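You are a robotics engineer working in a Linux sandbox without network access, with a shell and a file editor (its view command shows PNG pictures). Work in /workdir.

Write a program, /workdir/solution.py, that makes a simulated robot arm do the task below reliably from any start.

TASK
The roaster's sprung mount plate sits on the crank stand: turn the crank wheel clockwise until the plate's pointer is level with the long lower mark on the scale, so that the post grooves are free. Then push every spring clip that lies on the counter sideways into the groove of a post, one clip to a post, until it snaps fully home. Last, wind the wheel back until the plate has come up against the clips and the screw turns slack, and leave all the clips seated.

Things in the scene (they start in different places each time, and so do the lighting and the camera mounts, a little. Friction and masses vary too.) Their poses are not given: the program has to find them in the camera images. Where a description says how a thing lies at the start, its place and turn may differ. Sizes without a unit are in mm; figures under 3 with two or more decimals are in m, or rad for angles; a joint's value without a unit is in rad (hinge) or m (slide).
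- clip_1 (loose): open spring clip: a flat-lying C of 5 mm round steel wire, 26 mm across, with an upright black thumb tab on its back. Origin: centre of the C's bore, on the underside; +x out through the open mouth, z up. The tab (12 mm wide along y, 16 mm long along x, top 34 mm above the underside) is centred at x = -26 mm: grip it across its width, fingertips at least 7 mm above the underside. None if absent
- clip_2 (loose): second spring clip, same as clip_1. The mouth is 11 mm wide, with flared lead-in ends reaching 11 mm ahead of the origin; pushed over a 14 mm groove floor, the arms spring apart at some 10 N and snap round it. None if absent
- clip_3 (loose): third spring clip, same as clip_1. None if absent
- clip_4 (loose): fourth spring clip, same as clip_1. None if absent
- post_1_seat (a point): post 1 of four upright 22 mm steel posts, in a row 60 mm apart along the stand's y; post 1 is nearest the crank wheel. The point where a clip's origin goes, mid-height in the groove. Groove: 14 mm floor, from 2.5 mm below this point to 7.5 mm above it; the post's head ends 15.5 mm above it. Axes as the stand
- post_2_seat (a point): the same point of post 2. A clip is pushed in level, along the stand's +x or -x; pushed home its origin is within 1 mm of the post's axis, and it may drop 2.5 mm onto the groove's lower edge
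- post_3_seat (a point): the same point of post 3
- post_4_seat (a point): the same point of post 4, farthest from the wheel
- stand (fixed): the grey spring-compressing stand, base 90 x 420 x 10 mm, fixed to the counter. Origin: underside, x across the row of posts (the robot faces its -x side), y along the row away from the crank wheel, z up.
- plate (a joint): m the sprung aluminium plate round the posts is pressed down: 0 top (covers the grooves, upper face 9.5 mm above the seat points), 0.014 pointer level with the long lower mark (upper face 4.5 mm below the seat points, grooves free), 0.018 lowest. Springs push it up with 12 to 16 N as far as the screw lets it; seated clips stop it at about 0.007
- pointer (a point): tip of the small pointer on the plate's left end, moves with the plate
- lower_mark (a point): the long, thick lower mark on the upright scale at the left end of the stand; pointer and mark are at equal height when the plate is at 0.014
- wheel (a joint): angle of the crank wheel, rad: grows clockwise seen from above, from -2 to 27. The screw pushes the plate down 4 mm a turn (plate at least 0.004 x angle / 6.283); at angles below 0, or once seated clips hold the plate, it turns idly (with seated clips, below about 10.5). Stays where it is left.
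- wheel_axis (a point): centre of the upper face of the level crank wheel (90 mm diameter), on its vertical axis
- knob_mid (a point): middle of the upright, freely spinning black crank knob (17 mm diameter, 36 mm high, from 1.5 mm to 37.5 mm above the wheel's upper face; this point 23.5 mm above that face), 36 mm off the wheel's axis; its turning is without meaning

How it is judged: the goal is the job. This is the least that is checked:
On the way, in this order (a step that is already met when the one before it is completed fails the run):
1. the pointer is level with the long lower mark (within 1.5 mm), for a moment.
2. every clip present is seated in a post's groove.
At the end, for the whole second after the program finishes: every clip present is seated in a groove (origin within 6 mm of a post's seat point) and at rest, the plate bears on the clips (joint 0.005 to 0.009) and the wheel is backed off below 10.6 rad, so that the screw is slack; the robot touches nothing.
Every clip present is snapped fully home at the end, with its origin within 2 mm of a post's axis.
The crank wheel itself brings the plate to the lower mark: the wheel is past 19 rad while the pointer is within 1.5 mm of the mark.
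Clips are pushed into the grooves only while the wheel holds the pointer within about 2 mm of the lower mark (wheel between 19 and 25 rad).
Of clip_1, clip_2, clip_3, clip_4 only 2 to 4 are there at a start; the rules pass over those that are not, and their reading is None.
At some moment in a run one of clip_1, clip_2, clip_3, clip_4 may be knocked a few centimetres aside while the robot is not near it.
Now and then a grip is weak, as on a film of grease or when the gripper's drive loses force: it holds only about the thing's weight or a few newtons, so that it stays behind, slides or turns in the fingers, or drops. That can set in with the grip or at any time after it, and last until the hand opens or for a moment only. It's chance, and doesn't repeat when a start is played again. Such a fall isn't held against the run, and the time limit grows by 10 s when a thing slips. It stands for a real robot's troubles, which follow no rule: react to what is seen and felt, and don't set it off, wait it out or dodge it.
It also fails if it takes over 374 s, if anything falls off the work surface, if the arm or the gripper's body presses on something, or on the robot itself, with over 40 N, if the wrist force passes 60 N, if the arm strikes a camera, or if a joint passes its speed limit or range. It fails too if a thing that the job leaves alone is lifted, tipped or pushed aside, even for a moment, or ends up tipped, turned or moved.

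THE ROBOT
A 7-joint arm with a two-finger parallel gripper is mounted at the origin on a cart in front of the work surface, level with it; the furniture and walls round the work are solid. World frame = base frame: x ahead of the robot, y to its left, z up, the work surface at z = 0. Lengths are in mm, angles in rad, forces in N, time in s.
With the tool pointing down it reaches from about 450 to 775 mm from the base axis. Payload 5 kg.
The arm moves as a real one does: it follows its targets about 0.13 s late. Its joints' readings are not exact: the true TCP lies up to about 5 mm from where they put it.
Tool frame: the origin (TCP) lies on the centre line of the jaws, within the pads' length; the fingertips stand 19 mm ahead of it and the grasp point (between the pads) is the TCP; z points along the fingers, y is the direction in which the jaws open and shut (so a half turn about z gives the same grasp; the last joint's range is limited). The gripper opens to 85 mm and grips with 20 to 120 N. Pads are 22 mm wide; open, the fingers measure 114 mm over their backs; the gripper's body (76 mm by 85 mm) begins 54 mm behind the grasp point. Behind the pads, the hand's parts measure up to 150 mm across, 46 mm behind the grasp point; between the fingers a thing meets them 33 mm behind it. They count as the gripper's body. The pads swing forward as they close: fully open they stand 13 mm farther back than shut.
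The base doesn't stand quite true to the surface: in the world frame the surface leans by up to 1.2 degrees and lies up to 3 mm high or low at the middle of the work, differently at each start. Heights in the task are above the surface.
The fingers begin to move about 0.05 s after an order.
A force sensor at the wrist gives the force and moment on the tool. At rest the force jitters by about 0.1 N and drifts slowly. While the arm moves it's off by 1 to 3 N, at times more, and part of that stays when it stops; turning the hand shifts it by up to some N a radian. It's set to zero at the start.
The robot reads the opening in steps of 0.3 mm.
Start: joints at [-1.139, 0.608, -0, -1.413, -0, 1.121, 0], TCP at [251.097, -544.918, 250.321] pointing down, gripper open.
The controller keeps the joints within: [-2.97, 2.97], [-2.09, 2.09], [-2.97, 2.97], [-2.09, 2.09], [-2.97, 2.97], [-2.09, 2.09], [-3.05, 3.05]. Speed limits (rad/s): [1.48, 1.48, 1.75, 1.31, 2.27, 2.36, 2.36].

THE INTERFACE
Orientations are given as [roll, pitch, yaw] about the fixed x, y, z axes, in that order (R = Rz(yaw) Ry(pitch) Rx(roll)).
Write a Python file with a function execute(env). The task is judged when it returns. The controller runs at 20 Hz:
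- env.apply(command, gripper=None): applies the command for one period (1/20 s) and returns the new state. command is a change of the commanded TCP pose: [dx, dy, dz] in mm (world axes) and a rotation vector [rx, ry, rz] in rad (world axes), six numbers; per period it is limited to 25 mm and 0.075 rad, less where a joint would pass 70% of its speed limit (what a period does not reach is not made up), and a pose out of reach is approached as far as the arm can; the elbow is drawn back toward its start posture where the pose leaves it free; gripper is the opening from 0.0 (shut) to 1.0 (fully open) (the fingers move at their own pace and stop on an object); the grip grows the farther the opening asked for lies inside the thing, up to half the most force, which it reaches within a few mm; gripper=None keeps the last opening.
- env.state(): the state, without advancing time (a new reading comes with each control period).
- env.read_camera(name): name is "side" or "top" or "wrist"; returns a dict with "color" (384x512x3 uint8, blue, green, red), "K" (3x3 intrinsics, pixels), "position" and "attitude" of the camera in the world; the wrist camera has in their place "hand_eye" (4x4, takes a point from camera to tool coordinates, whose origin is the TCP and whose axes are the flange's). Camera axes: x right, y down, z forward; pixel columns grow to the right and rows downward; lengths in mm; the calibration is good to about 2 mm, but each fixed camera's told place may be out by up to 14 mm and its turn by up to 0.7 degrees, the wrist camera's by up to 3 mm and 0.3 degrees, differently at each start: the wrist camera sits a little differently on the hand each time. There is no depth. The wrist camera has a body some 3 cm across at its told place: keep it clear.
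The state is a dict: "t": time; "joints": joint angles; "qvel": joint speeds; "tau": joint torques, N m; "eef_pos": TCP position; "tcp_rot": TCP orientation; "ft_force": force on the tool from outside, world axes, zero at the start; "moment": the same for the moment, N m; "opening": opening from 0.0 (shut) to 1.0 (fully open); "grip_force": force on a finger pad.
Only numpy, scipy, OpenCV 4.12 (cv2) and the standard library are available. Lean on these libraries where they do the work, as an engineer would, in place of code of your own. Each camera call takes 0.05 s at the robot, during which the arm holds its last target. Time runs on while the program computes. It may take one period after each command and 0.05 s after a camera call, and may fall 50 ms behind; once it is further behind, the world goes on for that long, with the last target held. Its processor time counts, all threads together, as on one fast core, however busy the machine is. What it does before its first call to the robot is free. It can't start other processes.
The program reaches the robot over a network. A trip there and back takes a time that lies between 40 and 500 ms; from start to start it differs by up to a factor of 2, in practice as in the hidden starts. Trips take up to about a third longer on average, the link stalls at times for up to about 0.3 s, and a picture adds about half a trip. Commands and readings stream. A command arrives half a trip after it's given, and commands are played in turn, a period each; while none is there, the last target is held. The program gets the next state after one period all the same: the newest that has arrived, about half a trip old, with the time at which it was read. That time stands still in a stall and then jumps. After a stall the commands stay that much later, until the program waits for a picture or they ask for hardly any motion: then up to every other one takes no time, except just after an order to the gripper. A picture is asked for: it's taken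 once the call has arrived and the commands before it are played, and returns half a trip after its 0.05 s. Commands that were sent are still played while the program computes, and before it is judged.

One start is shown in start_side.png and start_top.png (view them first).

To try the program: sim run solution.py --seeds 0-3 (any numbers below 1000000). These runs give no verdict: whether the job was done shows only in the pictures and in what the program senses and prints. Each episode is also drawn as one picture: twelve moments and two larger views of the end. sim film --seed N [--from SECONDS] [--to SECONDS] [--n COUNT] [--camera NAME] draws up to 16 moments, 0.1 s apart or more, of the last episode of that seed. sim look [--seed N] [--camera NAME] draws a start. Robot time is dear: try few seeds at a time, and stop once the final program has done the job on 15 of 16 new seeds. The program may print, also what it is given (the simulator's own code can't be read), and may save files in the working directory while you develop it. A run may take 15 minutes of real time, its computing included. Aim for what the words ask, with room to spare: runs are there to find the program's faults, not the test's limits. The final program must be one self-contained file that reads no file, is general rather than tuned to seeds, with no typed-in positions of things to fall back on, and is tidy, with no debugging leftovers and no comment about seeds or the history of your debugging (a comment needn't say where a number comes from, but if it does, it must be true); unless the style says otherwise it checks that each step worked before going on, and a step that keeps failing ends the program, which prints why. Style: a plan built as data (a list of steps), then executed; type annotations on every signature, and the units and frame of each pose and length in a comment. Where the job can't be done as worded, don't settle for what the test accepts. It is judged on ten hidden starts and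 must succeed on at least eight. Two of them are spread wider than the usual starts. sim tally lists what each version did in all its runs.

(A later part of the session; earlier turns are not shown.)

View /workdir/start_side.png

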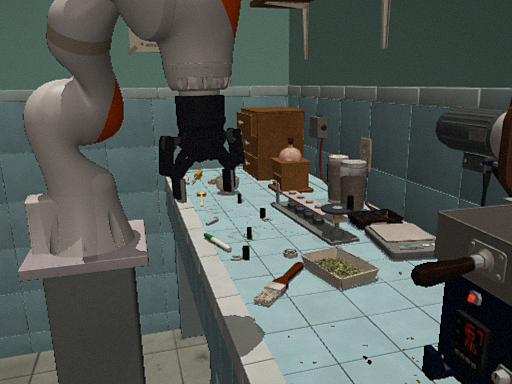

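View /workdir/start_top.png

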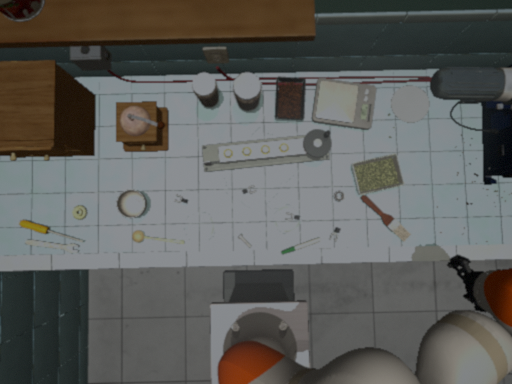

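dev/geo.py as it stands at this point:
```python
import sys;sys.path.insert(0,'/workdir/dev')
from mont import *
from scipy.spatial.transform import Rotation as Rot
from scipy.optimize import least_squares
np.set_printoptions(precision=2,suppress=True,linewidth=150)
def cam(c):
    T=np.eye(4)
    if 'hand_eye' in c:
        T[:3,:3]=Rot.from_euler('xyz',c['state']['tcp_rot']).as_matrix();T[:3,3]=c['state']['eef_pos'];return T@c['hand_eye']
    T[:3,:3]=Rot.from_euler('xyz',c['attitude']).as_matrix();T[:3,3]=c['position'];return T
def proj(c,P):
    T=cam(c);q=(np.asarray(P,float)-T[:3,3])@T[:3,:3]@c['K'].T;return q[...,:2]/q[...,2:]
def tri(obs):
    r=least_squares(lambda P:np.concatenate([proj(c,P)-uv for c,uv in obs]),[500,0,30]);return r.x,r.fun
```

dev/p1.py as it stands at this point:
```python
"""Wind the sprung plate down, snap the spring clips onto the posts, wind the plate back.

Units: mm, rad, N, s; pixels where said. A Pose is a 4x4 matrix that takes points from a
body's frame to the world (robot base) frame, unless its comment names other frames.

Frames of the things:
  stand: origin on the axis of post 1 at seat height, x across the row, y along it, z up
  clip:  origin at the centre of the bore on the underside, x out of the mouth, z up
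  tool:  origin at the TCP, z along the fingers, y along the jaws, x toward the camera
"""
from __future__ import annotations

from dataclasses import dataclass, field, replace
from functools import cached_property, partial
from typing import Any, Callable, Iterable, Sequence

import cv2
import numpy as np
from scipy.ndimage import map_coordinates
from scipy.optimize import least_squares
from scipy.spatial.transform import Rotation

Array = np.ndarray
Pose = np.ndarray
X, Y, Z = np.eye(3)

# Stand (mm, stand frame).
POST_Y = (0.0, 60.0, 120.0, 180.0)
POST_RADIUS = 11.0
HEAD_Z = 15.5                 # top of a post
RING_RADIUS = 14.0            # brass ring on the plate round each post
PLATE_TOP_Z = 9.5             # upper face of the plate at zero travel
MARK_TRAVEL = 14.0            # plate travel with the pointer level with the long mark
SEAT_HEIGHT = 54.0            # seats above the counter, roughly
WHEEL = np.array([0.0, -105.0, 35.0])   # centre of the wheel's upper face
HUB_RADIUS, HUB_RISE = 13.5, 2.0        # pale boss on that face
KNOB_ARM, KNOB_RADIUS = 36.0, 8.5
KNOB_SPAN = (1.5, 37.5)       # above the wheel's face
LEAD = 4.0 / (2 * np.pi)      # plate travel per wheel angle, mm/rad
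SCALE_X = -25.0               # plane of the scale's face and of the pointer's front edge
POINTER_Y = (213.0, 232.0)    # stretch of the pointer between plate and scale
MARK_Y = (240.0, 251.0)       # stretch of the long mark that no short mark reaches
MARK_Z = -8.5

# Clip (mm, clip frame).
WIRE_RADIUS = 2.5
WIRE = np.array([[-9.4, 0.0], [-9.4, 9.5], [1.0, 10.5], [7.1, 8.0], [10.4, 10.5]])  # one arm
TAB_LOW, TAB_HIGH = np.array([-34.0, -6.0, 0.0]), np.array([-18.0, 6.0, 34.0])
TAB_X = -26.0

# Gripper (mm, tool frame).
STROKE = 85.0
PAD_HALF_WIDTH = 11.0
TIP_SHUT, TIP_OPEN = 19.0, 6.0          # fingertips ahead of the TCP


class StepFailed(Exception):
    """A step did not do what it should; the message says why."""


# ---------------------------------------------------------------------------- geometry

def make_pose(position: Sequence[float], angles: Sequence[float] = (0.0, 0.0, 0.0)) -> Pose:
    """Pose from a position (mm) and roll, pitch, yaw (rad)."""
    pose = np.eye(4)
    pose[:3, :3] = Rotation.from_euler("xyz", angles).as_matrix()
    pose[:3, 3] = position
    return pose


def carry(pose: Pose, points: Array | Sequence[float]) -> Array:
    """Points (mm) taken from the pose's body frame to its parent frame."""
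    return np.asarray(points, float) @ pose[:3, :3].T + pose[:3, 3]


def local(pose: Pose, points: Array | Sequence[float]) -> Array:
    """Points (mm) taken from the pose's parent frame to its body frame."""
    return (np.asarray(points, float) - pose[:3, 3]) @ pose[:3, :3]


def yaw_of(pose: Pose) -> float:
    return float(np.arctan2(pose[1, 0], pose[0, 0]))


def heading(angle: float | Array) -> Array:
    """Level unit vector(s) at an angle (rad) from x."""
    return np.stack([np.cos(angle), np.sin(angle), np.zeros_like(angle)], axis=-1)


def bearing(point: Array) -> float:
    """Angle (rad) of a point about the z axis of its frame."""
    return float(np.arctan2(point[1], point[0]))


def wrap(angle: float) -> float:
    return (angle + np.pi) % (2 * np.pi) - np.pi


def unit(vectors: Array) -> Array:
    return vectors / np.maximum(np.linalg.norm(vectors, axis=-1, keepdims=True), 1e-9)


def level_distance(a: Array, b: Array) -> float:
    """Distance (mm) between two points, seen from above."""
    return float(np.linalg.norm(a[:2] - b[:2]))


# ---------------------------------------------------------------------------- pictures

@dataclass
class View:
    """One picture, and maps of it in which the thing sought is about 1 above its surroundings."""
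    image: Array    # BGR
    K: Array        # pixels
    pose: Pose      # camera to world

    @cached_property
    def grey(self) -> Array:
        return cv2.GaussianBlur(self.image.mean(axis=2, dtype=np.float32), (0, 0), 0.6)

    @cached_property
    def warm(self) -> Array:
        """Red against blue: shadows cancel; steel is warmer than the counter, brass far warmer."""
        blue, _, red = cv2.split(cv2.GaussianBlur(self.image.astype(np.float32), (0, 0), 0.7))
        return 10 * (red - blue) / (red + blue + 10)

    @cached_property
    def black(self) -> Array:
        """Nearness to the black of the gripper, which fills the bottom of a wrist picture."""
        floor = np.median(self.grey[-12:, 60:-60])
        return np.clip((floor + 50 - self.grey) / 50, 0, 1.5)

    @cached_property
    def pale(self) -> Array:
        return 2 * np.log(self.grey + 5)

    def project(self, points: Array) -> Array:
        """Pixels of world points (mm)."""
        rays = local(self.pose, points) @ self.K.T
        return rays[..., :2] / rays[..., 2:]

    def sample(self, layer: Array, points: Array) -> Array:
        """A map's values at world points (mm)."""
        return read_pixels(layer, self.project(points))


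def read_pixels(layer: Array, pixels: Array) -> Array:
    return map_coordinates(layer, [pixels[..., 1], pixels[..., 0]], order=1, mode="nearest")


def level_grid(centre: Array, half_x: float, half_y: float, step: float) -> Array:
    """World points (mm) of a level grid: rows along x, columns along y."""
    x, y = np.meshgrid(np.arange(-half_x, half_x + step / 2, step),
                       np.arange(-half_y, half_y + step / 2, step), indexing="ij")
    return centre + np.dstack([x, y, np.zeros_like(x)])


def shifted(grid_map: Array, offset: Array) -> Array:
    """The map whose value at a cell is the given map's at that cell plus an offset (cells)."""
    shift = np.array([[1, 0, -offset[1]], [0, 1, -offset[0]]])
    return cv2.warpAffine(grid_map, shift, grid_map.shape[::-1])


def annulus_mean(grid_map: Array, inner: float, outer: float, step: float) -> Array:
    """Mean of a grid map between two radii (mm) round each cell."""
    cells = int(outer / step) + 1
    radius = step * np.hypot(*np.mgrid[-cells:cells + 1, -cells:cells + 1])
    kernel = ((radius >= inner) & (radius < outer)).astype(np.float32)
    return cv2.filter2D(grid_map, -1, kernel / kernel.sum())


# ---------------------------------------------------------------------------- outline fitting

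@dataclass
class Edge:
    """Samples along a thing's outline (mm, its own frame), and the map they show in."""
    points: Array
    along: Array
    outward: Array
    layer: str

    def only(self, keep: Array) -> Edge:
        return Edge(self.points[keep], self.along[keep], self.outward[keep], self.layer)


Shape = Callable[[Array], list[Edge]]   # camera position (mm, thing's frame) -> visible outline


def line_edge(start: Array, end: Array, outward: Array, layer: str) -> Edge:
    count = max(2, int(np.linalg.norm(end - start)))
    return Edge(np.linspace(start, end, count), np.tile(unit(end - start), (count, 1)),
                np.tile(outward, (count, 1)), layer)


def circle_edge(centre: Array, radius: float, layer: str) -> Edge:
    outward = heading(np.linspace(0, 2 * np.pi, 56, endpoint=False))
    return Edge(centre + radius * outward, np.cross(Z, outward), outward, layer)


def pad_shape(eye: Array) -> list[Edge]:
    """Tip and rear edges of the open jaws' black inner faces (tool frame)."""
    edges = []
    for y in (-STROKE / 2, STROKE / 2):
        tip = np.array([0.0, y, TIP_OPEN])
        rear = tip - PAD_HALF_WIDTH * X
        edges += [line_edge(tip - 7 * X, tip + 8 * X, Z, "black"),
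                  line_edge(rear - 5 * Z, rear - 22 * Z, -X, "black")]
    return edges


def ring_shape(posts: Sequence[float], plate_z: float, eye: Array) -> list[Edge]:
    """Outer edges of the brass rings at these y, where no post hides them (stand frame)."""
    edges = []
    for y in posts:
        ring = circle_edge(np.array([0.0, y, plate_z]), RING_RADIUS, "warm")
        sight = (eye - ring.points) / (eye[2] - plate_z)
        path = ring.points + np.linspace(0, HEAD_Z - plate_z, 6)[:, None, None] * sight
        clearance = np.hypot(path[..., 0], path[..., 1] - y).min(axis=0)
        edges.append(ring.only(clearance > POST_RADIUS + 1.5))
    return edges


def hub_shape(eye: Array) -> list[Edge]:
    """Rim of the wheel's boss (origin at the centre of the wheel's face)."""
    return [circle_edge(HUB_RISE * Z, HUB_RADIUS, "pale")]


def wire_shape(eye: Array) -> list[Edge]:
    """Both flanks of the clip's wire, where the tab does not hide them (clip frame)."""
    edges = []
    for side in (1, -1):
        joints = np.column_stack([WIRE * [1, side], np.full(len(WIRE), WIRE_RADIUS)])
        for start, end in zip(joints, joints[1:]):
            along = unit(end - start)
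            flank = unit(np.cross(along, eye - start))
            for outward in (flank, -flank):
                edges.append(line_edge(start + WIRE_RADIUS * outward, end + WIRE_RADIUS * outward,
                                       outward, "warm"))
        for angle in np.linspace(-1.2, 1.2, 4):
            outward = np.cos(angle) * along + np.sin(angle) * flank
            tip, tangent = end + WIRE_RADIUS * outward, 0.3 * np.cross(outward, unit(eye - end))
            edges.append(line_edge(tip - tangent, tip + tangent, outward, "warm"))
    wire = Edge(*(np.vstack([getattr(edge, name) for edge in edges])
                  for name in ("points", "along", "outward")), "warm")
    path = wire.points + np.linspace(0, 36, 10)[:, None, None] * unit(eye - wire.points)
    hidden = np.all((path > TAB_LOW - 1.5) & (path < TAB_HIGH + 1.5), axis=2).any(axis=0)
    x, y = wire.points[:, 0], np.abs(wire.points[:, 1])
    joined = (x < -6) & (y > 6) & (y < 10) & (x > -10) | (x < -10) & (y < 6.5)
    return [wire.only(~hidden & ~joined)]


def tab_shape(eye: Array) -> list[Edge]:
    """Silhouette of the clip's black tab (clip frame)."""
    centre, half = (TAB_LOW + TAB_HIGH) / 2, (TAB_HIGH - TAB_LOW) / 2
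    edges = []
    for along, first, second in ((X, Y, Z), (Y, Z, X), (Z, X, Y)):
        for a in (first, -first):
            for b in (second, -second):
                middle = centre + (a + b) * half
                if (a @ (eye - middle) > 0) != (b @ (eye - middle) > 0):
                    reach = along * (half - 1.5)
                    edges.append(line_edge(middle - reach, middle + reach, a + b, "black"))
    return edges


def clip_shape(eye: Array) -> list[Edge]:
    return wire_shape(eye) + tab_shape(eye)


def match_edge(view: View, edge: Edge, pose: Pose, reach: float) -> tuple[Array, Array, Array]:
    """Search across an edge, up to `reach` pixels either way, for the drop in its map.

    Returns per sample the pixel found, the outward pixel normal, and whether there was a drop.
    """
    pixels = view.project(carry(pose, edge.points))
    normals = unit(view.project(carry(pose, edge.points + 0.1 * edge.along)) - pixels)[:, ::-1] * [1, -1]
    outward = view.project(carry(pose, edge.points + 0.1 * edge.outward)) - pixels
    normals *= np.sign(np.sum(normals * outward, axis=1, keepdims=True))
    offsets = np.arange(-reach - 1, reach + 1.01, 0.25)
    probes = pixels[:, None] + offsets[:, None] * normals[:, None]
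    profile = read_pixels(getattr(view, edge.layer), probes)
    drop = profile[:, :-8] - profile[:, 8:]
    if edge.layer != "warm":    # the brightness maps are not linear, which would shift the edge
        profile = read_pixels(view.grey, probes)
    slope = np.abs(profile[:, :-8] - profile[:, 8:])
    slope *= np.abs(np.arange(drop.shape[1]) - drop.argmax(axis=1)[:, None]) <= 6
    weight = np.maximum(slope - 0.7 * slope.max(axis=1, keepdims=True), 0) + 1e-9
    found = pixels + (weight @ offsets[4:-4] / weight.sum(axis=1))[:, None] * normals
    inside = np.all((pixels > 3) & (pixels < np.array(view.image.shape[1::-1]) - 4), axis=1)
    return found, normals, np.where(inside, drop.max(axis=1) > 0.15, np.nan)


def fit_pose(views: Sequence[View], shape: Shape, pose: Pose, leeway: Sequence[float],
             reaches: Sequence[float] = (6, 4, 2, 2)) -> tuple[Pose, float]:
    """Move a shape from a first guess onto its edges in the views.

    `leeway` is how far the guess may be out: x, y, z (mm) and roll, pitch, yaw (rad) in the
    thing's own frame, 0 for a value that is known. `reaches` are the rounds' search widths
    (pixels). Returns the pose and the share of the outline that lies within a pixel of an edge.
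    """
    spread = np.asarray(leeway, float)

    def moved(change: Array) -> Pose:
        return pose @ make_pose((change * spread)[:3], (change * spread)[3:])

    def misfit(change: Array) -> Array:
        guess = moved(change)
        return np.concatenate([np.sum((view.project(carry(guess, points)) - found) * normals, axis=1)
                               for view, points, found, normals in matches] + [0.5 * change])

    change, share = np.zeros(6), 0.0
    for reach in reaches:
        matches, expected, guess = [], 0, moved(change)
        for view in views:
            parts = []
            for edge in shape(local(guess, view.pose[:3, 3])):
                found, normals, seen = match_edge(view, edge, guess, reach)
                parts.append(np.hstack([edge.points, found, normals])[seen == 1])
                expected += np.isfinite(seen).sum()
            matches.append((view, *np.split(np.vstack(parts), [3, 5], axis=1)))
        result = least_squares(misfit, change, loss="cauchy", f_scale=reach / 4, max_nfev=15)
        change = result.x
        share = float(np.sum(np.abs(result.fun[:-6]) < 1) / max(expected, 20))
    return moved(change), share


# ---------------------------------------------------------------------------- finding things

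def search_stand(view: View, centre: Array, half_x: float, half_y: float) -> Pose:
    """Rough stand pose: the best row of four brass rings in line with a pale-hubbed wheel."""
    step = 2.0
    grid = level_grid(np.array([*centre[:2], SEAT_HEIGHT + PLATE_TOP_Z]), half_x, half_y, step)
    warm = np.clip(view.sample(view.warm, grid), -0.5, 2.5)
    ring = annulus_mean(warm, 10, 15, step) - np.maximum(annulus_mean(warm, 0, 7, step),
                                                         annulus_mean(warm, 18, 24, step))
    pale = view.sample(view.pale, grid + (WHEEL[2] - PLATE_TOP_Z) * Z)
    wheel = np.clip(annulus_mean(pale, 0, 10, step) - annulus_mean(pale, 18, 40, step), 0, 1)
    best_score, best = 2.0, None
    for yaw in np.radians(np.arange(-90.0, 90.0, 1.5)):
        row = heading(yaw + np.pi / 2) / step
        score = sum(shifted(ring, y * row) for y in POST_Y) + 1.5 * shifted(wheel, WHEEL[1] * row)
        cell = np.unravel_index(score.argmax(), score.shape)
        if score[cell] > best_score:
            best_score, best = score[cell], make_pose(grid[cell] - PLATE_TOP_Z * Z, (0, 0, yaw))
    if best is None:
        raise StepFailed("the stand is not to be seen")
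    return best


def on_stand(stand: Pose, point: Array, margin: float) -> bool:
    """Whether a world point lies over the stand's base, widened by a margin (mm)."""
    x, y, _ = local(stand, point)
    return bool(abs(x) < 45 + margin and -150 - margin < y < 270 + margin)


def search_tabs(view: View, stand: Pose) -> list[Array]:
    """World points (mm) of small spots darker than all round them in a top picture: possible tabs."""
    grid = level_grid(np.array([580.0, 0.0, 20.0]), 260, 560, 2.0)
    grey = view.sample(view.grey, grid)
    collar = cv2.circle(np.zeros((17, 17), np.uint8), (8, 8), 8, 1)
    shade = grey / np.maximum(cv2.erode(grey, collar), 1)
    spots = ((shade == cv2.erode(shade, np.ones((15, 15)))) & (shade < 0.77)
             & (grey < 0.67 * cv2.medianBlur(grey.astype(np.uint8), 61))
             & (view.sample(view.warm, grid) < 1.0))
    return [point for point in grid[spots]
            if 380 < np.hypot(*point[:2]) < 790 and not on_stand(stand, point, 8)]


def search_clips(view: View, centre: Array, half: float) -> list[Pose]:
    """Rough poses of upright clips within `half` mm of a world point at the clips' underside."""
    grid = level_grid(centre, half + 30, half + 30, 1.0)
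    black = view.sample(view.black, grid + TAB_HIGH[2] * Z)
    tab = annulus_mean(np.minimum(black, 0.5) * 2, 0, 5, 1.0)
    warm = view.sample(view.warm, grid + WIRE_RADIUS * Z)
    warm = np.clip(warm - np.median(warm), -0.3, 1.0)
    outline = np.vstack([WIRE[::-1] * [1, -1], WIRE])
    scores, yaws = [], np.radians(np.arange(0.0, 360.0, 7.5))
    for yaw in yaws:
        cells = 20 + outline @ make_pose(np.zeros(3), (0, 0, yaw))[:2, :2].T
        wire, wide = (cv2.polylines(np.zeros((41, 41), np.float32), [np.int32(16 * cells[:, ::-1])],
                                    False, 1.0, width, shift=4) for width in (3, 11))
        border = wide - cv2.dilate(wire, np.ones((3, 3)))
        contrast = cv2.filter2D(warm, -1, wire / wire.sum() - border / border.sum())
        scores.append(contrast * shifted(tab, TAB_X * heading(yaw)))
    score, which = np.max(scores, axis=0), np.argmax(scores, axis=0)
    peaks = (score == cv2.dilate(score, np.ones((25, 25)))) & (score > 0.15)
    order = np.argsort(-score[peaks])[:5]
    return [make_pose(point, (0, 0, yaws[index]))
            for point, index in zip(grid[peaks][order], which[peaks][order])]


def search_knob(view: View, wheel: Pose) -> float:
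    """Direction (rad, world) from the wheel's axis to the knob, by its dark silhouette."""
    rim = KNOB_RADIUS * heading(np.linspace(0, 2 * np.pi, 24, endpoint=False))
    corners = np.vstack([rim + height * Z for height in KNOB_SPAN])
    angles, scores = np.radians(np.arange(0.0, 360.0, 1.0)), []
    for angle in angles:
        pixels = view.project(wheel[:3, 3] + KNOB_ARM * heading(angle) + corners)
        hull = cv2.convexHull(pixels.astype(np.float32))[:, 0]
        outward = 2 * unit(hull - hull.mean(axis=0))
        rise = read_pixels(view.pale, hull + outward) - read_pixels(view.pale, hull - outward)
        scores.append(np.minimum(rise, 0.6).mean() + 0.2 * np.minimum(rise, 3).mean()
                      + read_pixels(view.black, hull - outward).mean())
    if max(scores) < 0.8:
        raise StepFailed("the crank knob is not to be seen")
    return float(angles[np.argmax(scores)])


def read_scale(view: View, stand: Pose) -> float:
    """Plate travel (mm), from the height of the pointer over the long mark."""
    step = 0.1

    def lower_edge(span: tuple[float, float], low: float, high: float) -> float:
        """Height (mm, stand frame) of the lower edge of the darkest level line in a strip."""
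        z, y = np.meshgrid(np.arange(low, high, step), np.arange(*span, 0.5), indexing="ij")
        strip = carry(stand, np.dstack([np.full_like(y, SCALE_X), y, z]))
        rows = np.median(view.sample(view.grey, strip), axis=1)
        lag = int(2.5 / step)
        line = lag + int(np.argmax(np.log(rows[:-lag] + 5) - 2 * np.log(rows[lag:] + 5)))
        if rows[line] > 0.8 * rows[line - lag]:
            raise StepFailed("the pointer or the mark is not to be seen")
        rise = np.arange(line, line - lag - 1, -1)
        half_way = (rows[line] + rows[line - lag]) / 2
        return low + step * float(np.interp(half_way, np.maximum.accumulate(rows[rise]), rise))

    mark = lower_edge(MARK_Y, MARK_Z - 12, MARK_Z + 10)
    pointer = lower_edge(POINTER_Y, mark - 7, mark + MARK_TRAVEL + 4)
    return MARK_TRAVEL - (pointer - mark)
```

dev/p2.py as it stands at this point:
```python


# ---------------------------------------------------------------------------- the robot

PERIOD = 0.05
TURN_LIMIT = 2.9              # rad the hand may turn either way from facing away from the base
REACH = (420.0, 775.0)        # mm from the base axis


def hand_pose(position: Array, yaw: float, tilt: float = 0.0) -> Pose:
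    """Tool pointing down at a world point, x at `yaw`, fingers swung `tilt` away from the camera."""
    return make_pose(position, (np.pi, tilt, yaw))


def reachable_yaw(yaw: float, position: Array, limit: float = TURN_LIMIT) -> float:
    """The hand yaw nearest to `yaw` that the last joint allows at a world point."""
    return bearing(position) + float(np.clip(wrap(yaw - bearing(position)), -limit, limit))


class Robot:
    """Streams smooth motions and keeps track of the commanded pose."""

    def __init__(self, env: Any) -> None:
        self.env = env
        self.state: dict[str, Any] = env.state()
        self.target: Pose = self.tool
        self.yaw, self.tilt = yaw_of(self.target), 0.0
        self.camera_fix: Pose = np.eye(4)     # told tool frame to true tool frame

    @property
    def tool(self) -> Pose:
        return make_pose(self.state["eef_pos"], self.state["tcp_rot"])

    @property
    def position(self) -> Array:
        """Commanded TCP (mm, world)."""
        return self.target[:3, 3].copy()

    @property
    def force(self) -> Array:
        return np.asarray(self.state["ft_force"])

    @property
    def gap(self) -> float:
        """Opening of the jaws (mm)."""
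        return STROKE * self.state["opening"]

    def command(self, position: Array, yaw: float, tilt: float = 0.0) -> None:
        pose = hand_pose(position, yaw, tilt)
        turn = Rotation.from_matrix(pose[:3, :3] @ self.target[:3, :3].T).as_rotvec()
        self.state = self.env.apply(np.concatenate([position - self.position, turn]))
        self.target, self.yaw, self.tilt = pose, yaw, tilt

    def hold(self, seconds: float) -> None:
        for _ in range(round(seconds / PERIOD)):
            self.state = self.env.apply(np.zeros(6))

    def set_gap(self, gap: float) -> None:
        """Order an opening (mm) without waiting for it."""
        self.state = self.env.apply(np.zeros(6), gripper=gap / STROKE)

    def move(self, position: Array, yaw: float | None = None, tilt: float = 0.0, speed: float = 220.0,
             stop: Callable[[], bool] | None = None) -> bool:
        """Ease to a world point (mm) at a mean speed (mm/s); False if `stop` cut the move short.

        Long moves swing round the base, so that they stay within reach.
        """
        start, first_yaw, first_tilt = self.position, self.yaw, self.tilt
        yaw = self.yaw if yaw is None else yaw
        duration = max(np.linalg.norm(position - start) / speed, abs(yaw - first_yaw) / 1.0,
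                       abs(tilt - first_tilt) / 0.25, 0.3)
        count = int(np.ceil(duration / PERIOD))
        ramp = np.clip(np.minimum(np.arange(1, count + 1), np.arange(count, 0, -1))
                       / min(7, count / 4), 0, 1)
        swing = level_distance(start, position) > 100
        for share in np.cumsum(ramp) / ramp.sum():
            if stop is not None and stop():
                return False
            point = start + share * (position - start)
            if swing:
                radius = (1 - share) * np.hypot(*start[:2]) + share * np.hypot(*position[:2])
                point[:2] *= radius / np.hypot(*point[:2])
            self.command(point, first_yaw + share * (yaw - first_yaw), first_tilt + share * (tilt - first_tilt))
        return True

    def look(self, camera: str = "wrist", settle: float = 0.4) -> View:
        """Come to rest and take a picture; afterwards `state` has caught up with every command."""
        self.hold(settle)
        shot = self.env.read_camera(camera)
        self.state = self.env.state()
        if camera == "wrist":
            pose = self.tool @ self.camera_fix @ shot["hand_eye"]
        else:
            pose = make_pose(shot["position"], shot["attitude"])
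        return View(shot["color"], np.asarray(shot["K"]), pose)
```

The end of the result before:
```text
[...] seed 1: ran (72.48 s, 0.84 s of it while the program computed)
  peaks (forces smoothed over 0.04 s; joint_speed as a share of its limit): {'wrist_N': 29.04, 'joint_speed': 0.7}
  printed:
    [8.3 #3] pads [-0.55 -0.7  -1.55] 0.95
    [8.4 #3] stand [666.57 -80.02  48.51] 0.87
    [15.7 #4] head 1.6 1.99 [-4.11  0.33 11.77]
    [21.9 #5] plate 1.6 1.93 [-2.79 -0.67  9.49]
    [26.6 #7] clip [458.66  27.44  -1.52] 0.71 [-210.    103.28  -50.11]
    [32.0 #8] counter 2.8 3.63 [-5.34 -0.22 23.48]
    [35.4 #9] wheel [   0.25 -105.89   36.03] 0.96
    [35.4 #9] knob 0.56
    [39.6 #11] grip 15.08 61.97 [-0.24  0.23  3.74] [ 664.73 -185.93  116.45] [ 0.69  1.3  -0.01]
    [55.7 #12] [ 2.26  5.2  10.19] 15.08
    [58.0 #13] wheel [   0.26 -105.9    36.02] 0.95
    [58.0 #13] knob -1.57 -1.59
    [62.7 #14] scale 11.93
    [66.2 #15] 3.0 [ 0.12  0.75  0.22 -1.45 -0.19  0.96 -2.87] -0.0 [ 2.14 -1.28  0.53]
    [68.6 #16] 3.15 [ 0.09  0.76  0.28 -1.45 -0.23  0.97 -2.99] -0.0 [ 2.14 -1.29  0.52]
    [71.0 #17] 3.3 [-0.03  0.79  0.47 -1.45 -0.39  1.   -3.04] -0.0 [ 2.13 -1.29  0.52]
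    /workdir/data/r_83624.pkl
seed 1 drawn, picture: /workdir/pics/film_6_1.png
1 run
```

```bash
cd /workdir; cat > dev/plot.py <<'E'
import numpy as np,cv2
def plot(series,t,name='/workdir/p.png',W=1500,H=260):
    out=[]
    for lab,Ys in series:
        Ys=np.asarray(Ys,float).reshape(len(t),-1);im=np.full((H,W,3),255,'u1');lo,hi=Ys.min(),Ys.max()+1e-6
        X=(np.asarray(t)-min(t))/(max(t)-min(t))*(W-70)+60
        for g in np.linspace(lo,hi,5):
            y=int(H-15-(g-lo)/(hi-lo)*(H-35));cv2.line(im,(60,y),(W,y),(220,)*3);cv2.putText(im,'%.1f'%g,(0,y),0,.45,(0,0,0))
        for g in np.linspace(min(t),max(t),11): cv2.putText(im,'%.1f'%g,(int((g-min(t))/(max(t)-min(t))*(W-90)+50),H-2),0,.4,(0,0,0))
        for y,c in zip(Ys.T,[(0,0,255),(0,160,0),(255,0,0),(0,0,0)]):
            cv2.polylines(im,[np.int32(np.c_[X,H-15-(y-lo)/(hi-lo)*(H-35)])],False,c)
        cv2.putText(im,lab,(70,14),0,.5,(0,0,0));out.append(im)
    cv2.imwrite(name,np.vstack(out))
E
cat > dev/t3.py <<'E'
from geo import *
from plot import *
sh,log=pickle.load(open('data/r_83624.pkl','rb'))
L=log[sh[11]['k']:sh[12]['k']];c=np.array([664.73,-185.93,116.45]);t=[l['t'] for l in L]
P=np.array([l['eef_pos'] for l in L])-c;F=np.array([l['ft_force'] for l in L]);r=P*[1,1,0];r/=np.linalg.norm(r,axis=1)[:,None]
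plot([('r,z',np.c_[np.hypot(P[:,0],P[:,1])-36,P[:,2]]),('F',F),('Fr Ft',np.c_[(F*r).sum(1),np.cross(r,F)[:,2]]),('gap',[l['opening']*85 for l in L])],t)
mont([sh[i]['color'] for i in (6,7,9,11,13,14)],3,1.25)
E
python3 dev/t3.py
```

View /workdir/p.png

View /workdir/m.png

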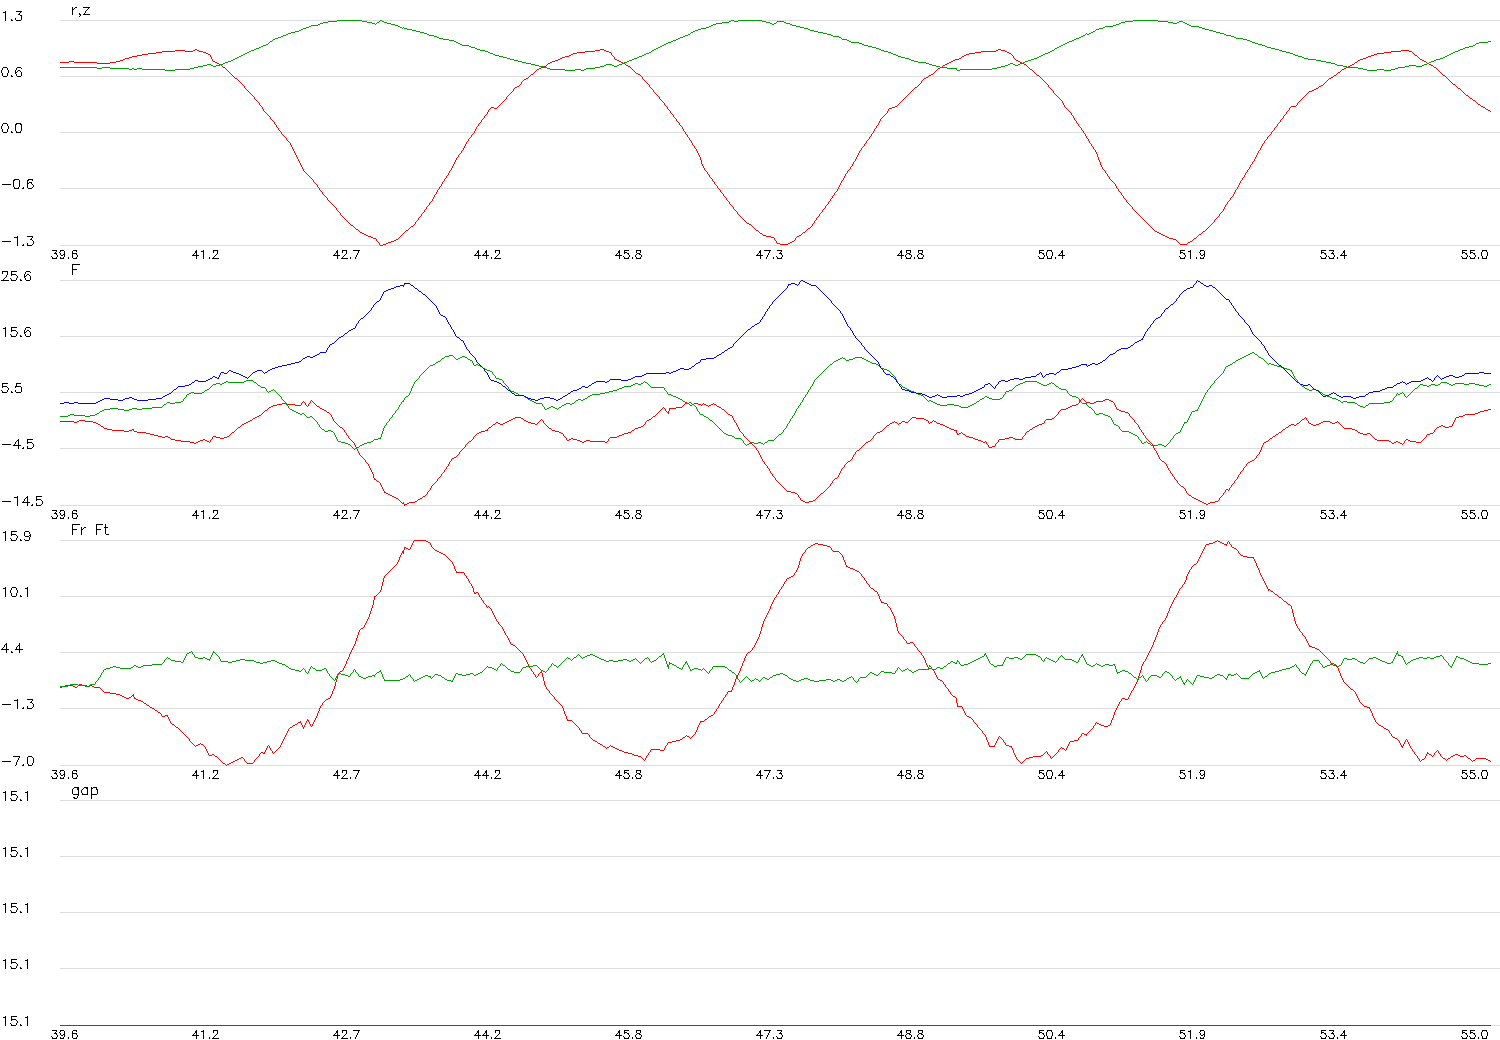

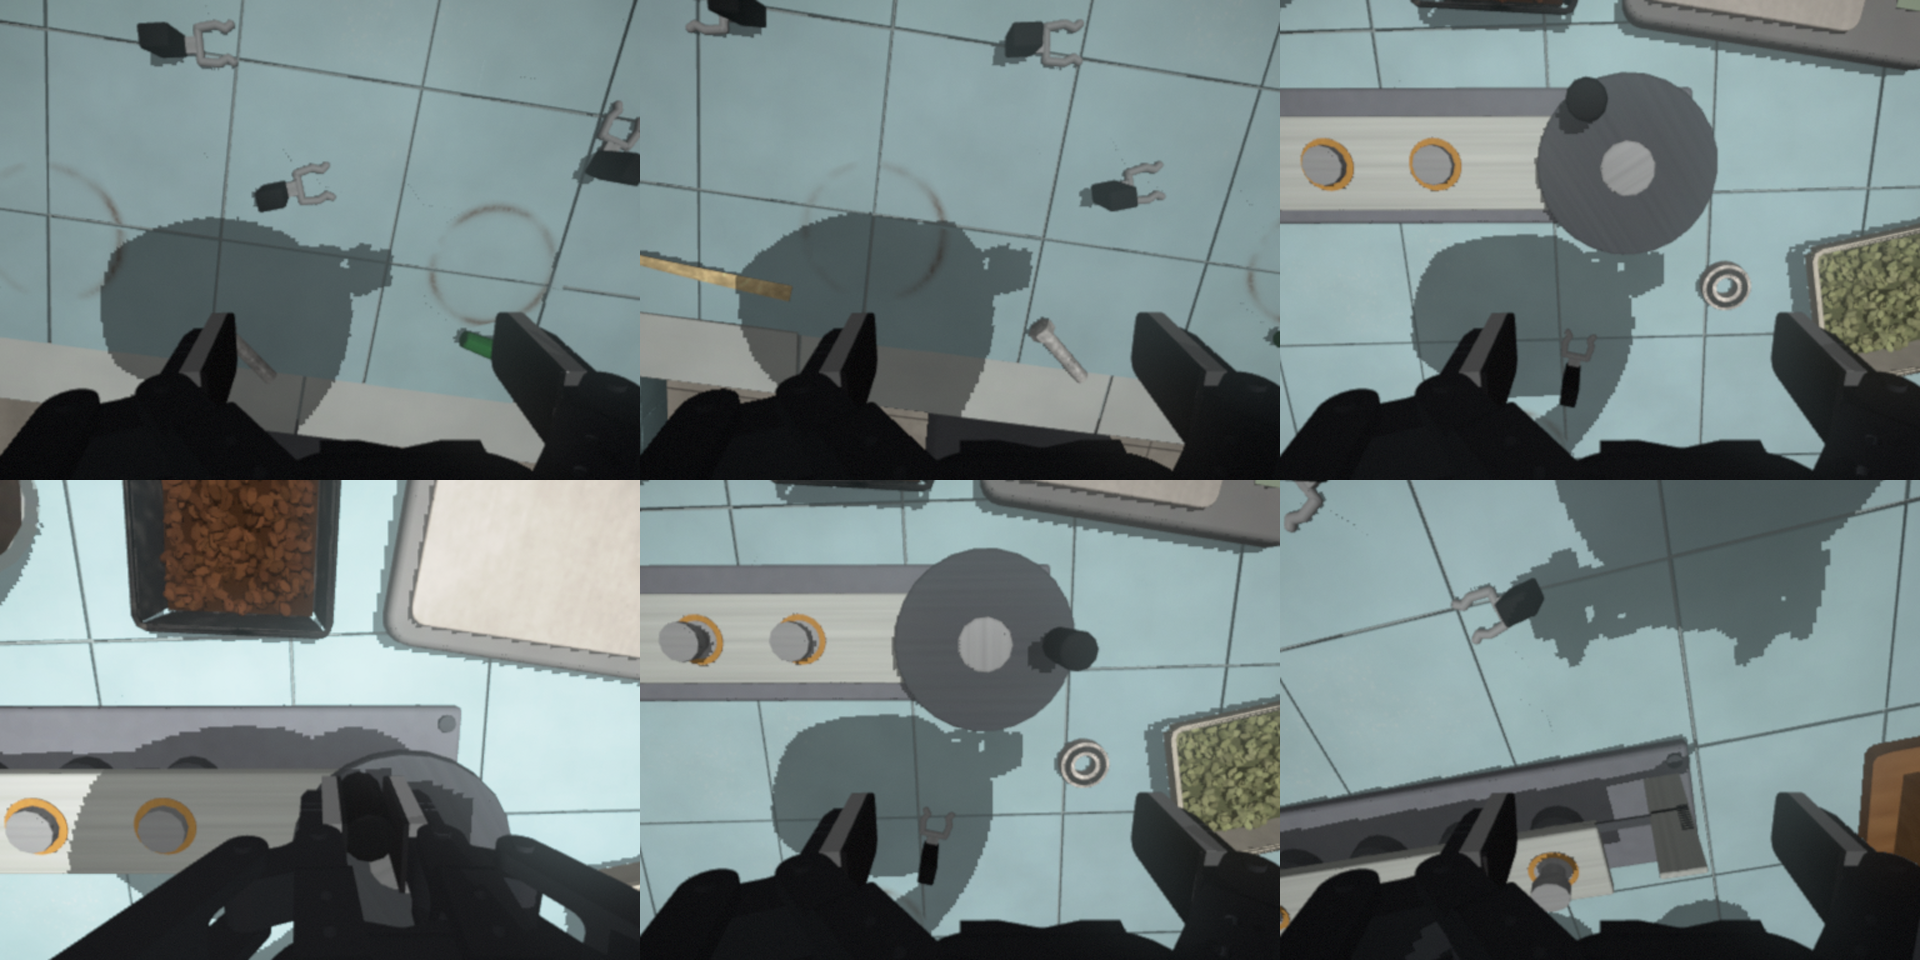

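```bash
cd /workdir; python3 - <<'E'
s=open('dev/p1.py').read()
s=s.replace("WHEEL = np.array([0.0, -105.0, 35.0])","WHEEL = np.array([0.0, -106.0, 35.0])")
s=s.replace('middle + reach, a + b, "black"','middle + reach, a + b, "dark"')
s=s.replace('''        return 2 * np.log(self.grey + 5)
''','''        return 2 * np.log(self.grey + 5)

    @cached_property
    def dark(self) -> Array:
        return -self.pale
''')
s=s.replace('''    black = view.sample(view.black, grid + TAB_HIGH[2] * Z)
    tab = annulus_mean(np.minimum(black, 0.5) * 2, 0, 5, 1.0)
''','''    pale = view.sample(view.pale, grid + TAB_HIGH[2] * Z)
    tab = np.clip(annulus_mean(pale, 14, 22, 1.0) - annulus_mean(pale, 0, 5, 1.0), 0, 1)
''')
open('dev/p1.py','w').write(s)
s=open('dev/p2.py').read()
s=s.replace('''        swing = level_distance(start, position) > 100
''','''        nearest = min(np.hypot(*start[:2]), np.hypot(*position[:2]), REACH[0] + 20)
''').replace('''            if swing:
                radius = (1 - share) * np.hypot(*start[:2]) + share * np.hypot(*position[:2])
                point[:2] *= radius / np.hypot(*point[:2])
''','''            point[:2] *= max(1.0, nearest / np.hypot(*point[:2]))
''').replace("Long moves swing round the base, so that they stay within reach.","The path is straight, but bends round the base where it would leave the arm's reach.")
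s=s[:s.index('    def look(')]+'''    def creep(self, position: Array, lead: float, stop: Callable[[], bool]) -> bool:
        """Inch to a world point (mm) where contact is possible; False if `stop` ended it.

        The command never runs more than `lead` mm ahead of the last reading, which bounds the
        force however late the readings are.
        """
        direction = unit(position - self.position)
        while not stop():
            left = (position - self.position) @ direction
            if left < 0.01:
                return True
            room = lead - (self.position - self.tool[:3, 3]) @ direction
            self.command(self.position + np.clip(room, 0.01, min(left, lead / 6)) * direction, self.yaw)
        return False

    def look(self, camera: str = "wrist", settle: float = 0.4, touching: bool = False) -> View:
        """Come to rest and take a picture; afterwards `state` has caught up with every command.

        In free space the reading then replaces the commanded pose, which drifts off the
        controller's own whenever a joint's speed limit has cut a command short.
        """
        self.hold(settle)
        shot = self.env.read_camera(camera)
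        self.state = self.env.state()
        if not touching and np.abs(self.state["qvel"]).max() < 0.02:
            self.target = self.tool
        if camera == "wrist":
            pose = self.tool @ self.camera_fix @ shot["hand_eye"]
        else:
            pose = make_pose(shot["position"], shot["attitude"])
        return View(shot["color"], np.asarray(shot["K"]), pose)
'''
open('dev/p2.py','w').write(s)
E
cat > dev/x2.py <<'E'

def touch(r,p,name):
    r.move(p+5.5*Z,speed=60); r.look(); f0=r.force.copy()
    r.creep(p-4*Z,.6,lambda:(r.force-f0)[2]>4); r.look(touching=True); f=r.force-f0
    D('TOUCH',name,r.tool[2,3]-p[2],f)
    r.move(r.position+10*Z,speed=60)
def crank(r,w,k,ang):
    c0=w[:3,3]+32*Z; r.set_gap(45); r.move(c0+36*heading(k)+50*Z); r.move(c0+36*heading(k),speed=60); r.look(); f0=r.force; r.set_gap(14.5); r.look(settle=.8,touching=True); D('grip',r.gap,r.state['grip_force'],r.force-f0)
    n=int(abs(ang)/1.7*20)+15; ramp=np.clip(np.minimum(np.arange(1,n+1)/40,np.arange(n,0,-1)/10),0,1); W=np.zeros((2,3)); pk=[]
    for u in np.cumsum(ramp)/ramp.sum():
        a=k-ang*u; b=bearing(r.tool[:3,3]-c0); f=r.force-f0; B=lambda a:np.array([1,np.cos(a),np.sin(a)])
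        W+=np.outer([f@heading(b)*.003,f[2]*.001],B(b)); dr,dz=W@B(a); pk.append(np.linalg.norm(f))
        r.command(c0+(36+dr)*heading(a)+dz*Z,r.yaw)
        if np.linalg.norm(f)>35: D('abort');break
    r.look(touching=True); D(W,np.array([max(pk[i:i+40]) for i in range(0,len(pk),40)]),r.gap); r.set_gap(85); r.hold(.6); r.move(r.position+60*Z)
def scale(r,s):
    t=carry(s,[-25,228,0]); y=reachable_yaw(yaw_of(s)+np.pi,t,2.9); p=t+62*heading(y); p[2]=s[2,3]+70
    r.move(p+40*Z,y); r.move(p,tilt=.2); d=read_scale(r.look(),s); D('scale',d); r.move(p+40*Z); return d
def execute(env):
    r=Robot(env); top=r.look('top',0); s=search_stand(top,np.array([580,0,0.]),300,560); tabs=search_tabs(top,s); yaw=yaw_of(s)
    r.move(carry(s,[-40,50,200]),yaw); v0=r.look(); s=search_stand(v0,carry(s,[0,50,0]),150,260); yaw=yaw_of(s)
    r.move(carry(s,[-50,150,110]),yaw); v2=r.look()
    r.move(carry(s,[-50,0,110]),yaw); v1=r.look()
    he=np.linalg.inv(r.tool)@v1.pose
    P,q=fit_pose([View(np.max([v.image for v in (v0,v1,v2)],0),v0.K,he)],pad_shape,np.eye(4),(3,3,3,0,0,0),(14,8,4,2,2)); D('pads',P[:3,3],q)
    r.camera_fix=np.linalg.inv(P); fx=np.linalg.inv(he)@r.camera_fix@he
    v0,v1,v2=[replace(v,pose=v.pose@fx) for v in (v0,v1,v2)]
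    s,q=fit_pose([v1,v2],partial(ring_shape,POST_Y,9.5),s,(5,5,8,.02,0,.03),(8,5,3,2)); D('stand',s[:3,3],q); yaw=yaw_of(s)
    w=s@make_pose(WHEEL); r.move(carry(s,[-50,-106,130]),yaw); v=r.look()
    w,q=fit_pose([v],hub_shape,w,(3,3,0,0,0,0)); D('wheel',local(s,w[:3,3]),q); k=search_knob(v,w); D('knob',wrap(k-yaw))
    crank(r,w,k,7*np.pi+wrap(k-yaw)); scale(r,s)
    r.set_gap(0); r.move(carry(s,[0,180,100]),yaw)
    touch(r,carry(s,[0,180,15.5+19]),'head')
    r.move(carry(s,[0,150,15.5+19+8]),speed=60); touch(r,carry(s,[0,150,-4.5+19]),'plate')
    r.move(r.position+110*Z); r.set_gap(85)
    for n,t in enumerate(tabs[:2]):
        y=bearing(t); t[2]=160
        r.move(t-30*heading(y),y); a=r.look()
        c=search_clips(a,t*[1,1,0]+(s[2,3]-52)*Z,40)[0]
        c,q=fit_pose([a],clip_shape,c,(3,3,4,0,0,.1),(4,3,2)); D('clip',c[:3,3],q)
        c,q=fit_pose([a],clip_shape,make_pose([*c[:2,3],s[2,3]-52],(0,0,yaw_of(c))),(3,3,0,0,0,.1),(4,3,2))
        p=carry(c,[-26,0,0]); y=reachable_yaw(yaw_of(c),p,np.pi); r.set_gap(28); r.move(p*[1,1,0]+160*Z,y); r.move(p+68*Z); b=r.look()
        c,q=fit_pose([b],wire_shape,c,(3,3,8,0,0,.1),(8,5,3,2,2)); D('clip',c[:3,3],q)
        r.set_gap(0); p=carry(c,[-46,0,19]); r.move(p+50*Z); touch(r,p+3*Z,'counter-3'); z0=r.position[2]-10-19; r.move(p+50*Z); r.set_gap(28)
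        g=carry(c,[-26.5,0,0]); g[2]=z0+28.5; r.move(g+40*Z,r.yaw+wrap(yaw_of(c)-r.yaw)); r.move(g,speed=60); r.look(); f0=r.force; r.set_gap(0); b=r.look(settle=.8,touching=True); D('grip',r.gap,r.state['grip_force'],r.force-f0)
        c,q=fit_pose([b],wire_shape,c,(3,3,8,0,0,.1),(8,5,3,2,2)); h=np.linalg.inv(r.tool)@c; D('held',h[:3,3],yaw_of(h),q)
        Y0=POST_Y[3-n]; st=carry(s,[-62-h[0,3],Y0,28.5]); r.move(r.position*[1,1,0]+170*Z); r.move(st*[1,1,0]+170*Z,yaw); r.move(st); b=r.look(); f0=r.force
        c,q=fit_pose([b],wire_shape,r.tool@h,(3,3,8,0,0,.1),(8,5,3,2,2)); h=np.linalg.inv(r.tool)@c; D('held',h[:3,3],yaw_of(h),q)
        s2,q=fit_pose([b],partial(ring_shape,POST_Y,-4.5),s,(3,3,3,.01,0,.01),(8,5,3,2,2)); D('post',local(s,carry(s2,[0,Y0,0])),q)
        if n==1:
            r.move(r.position-70*heading(yaw)); r.set_gap(30); r.hold(1); r.move(r.position+80*Z); r.set_gap(85); r.look(); break
        home=carry(s2,[0,Y0,0])-(c[:3,3]-r.tool[:3,3]); home[2]=carry(s,[0,Y0,28.5+2])[2]; ex=heading(yaw)
        r.move(home-21*ex,speed=50); r.look(); f0=r.force; tr=[]
        def stop():
            f=(r.force-f0)@s[:3,:3]; tr.append([(r.tool[:3,3]-home)@ex,(r.position-home)@ex,*f]); return np.linalg.norm(f)>22
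        r.creep(home+3*ex,2,stop); r.look(touching=True); stop(); print(np.array(tr)[::-3][::-1])
        r.move(home); r.set_gap(28); r.look(settle=.8); r.move(home+70*Z); r.set_gap(85); r.move(carry(s,[-94,Y0,90])); r.look()
        r.move(r.position*[1,1,0]+160*Z)
E
cat dev/p1.py dev/p2.py dev/x2.py dev/rec.py > dev/run.py; sim run dev/run.py --seeds 2-3
```

```text
seed 2: stopped at 59.44 s: the force at the wrist passed 60 N (59.44 s, 0.78 s of it while the program computed)
  peaks (forces smoothed over 0.04 s; joint_speed as a share of its limit): {'wrist_N': 60.02, 'joint_speed': 0.65}
  printed:
    [8.5 #3] pads [-1.76  1.65 -0.94] 0.97
    [8.6 #3] stand [591.92 -33.54  50.41] 0.86
    [10.3 #4] wheel [   0.39 -105.7    35.  ] 1.0
    [10.3 #4] knob -0.33
    [14.1 #6] grip 15.67 49.58 [-1.4   0.95  4.77]
    [28.6 #7] [[ 0.37 -0.1   0.24]
     [ 0.1   0.35  0.56]] [ 9.04 16.86 15.34 10.66  4.47  3.96  3.55] 15.67
    [34.7 #8] scale 9.46
    [45.3 #10] TOUCH head 2.51 [-4.56 -1.41 16.34]
    [52.0 #12] TOUCH plate 2.37 [-2.47 -0.28 10.35]
    [54.7 #13] clip [481.73  92.59 -13.78] 0.98
    [57.3 #14] clip [480.55  97.1   -7.07] 0.94
    /workdir/data/r_68245.pkl
seed 3: ran (99.18 s, 0.95 s of it while the program computed)
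  peaks (forces smoothed over 0.04 s; joint_speed as a share of its limit): {'wrist_N': 37.83, 'joint_speed': 0.54}
  printed:
    [7.7 #3] pads [ 0.86  1.36 -2.47] 0.97
    [7.7 #3] stand [608.63 -91.48  49.86] 0.94
    [9.1 #4] wheel [  -0.72 -105.81   35.  ] 1.0
    [9.1 #4] knob 1.24
    [12.7 #6] grip 15.67 50.98 [-0.99  0.58  2.85]
    [27.9 #7] [[ 0.35 -0.83  0.09]
     [-0.24  0.94  0.3 ]] [12.92 19.77 19.01 10.49  6.56  4.58  4.35  3.47] 15.67
    [33.7 #8] scale 12.77
    [44.0 #10] TOUCH head 1.74 [-5.75 -0.87 16.87]
    [49.8 #12] TOUCH plate 1.84 [-2.87 -0.67 10.93]
    [52.6 #13] clip [480.4   15.41 -17.94] 0.97
    [54.4 #14] clip [481.88  11.14  -9.7 ] 0.93
    [58.1 #16] TOUCH counter-3 4.48 [-4.91 -0.36 26.15]
    [62.0 #18] grip 10.64 59.12 [-1.87 -0.14  8.48]
    [62.0 #18] held [26.65  0.63 34.4 ] -0.01 0.93
    [64.4 #19] held [26.54  0.74 34.77] -0.01 0.91
    [64.4 #19] post [ -0.07 180.77   2.91] 0.95
    [[-21.01 -20.34   0.14   0.28  -0.  ]
     [-21.01 -19.34  -0.19   0.23  -0.15]
     [-20.69 -18.9   -0.07   0.28   0.13]
     [-19.83 -18.19  -0.96   0.32   0.06]
     [-19.11 -17.26  -0.47   0.04   0.24]
     [-18.66 -16.82  -0.31   0.28   0.12]
     [-17.89 -16.19  -0.31   0.08   0.  ]
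     [-17.13 -15.27  -0.2    0.06   0.3 ]
     [-16.55 -14.76  -0.37  -0.14  -0.09]
     [-16.49 -14.48  -0.27  -0.24  -0.12]
     [-15.19 -14.12  -1.12  -0.47   0.18]
     [-15.04 -13.12  -1.27  -0.53  -0.25]
     [-14.72 -12.87  -1.65  -0.84   0.13]
     [-14.22 -12.44  -2.51  -1.72   0.37]
     [-13.36 -11.62  -2.3   -2.69   0.36]
     [-13.01 -11.15  -2.    -2.98   0.12]
     [-12.31 -10.56  -2.8   -3.64   0.2 ]
     [-11.67  -9.83  -2.28  -3.78  -0.03]
     [-11.43  -9.54  -2.35  -4.18   0.08]
     [-11.01  -9.01  -2.04  -4.13   0.39]
     [-10.14  -8.54  -1.37  -4.63  -0.18]
     [ -9.41  -7.63  -1.16  -4.12   0.29]
     [ -8.95  -7.1   -0.92  -4.39   0.07]
     [ -8.16  -6.49  -0.32  -4.3    0.17]
     [ -7.48  -5.72   0.01  -4.26   0.14]
     [ -6.79  -5.08   0.96  -4.04   0.35]
     [ -6.17  -4.46   1.09  -4.37   0.32]
     [ -5.53  -3.61   1.52  -4.47   0.28]
     [ -4.84  -3.05   0.69  -4.25   0.38]
     [ -4.24  -2.49   0.37  -3.68   0.31]
     [ -3.34  -1.58   0.25  -2.99  -0.01]
     [ -2.77  -0.89   0.32  -2.65   0.15]
     [ -2.18  -0.41   0.05  -2.27   0.1 ]
     [ -1.58   0.29  -2.64  -1.85   0.95]
     [ -1.36   0.62  -5.8   -1.89   1.25]
     [ -1.08   0.83 -10.58  -1.64   2.36]
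     [ -0.86   1.09 -13.67  -1.4    2.32]
     [ -0.74   1.23 -15.36  -1.34   1.43]
     [ -0.74   1.28 -15.36  -1.34   1.43]
     [ -0.6    1.39 -18.66  -1.08   3.62]
     [ -0.56   1.43 -19.55  -1.18   4.59]
     [ -0.51   1.48 -19.27  -1.     1.51]
     [ -0.5    1.51 -19.45  -1.25   1.92]
     [ -0.47   1.54 -20.08  -1.18   2.15]
     [ -0.46   1.57 -20.71  -1.14   2.45]
     [ -0.44   1.6  -20.69  -1.16   2.85]
     [ -0.44   1.63 -21.03  -1.12   2.65]
     [ -0.42   1.66 -21.25  -1.13   2.88]
     [ -0.42   1.69 -21.39  -1.2    3.05]
     [ -0.38   1.71 -22.3   -1.01   3.79]]
    [79.2 #24] clip [467.26 151.46 -18.08] 0.95
    [82.9 #25] clip [474.2  150.82  -8.  ] 0.94
    [86.3 #27] TOUCH counter-3 5.48 [-6.29 -0.5  23.84]
    [90.3 #29] grip 10.64 59.75 [-0.89 -0.13  4.46]
    [90.3 #29] held [27.14  0.55 35.5 ] -0.01 0.94
    [95.0 #30] held [27.02  0.58 35.56] -0.01 0.94
    [95.0 #30] post [  0.02 120.59  -1.25] 0.73
    /workdir/data/r_45102.pkl
seed 2 drawn, picture: /workdir/pics/film_8_2.png
seed 3 drawn, picture: /workdir/pics/film_8_3.png
2 run
```

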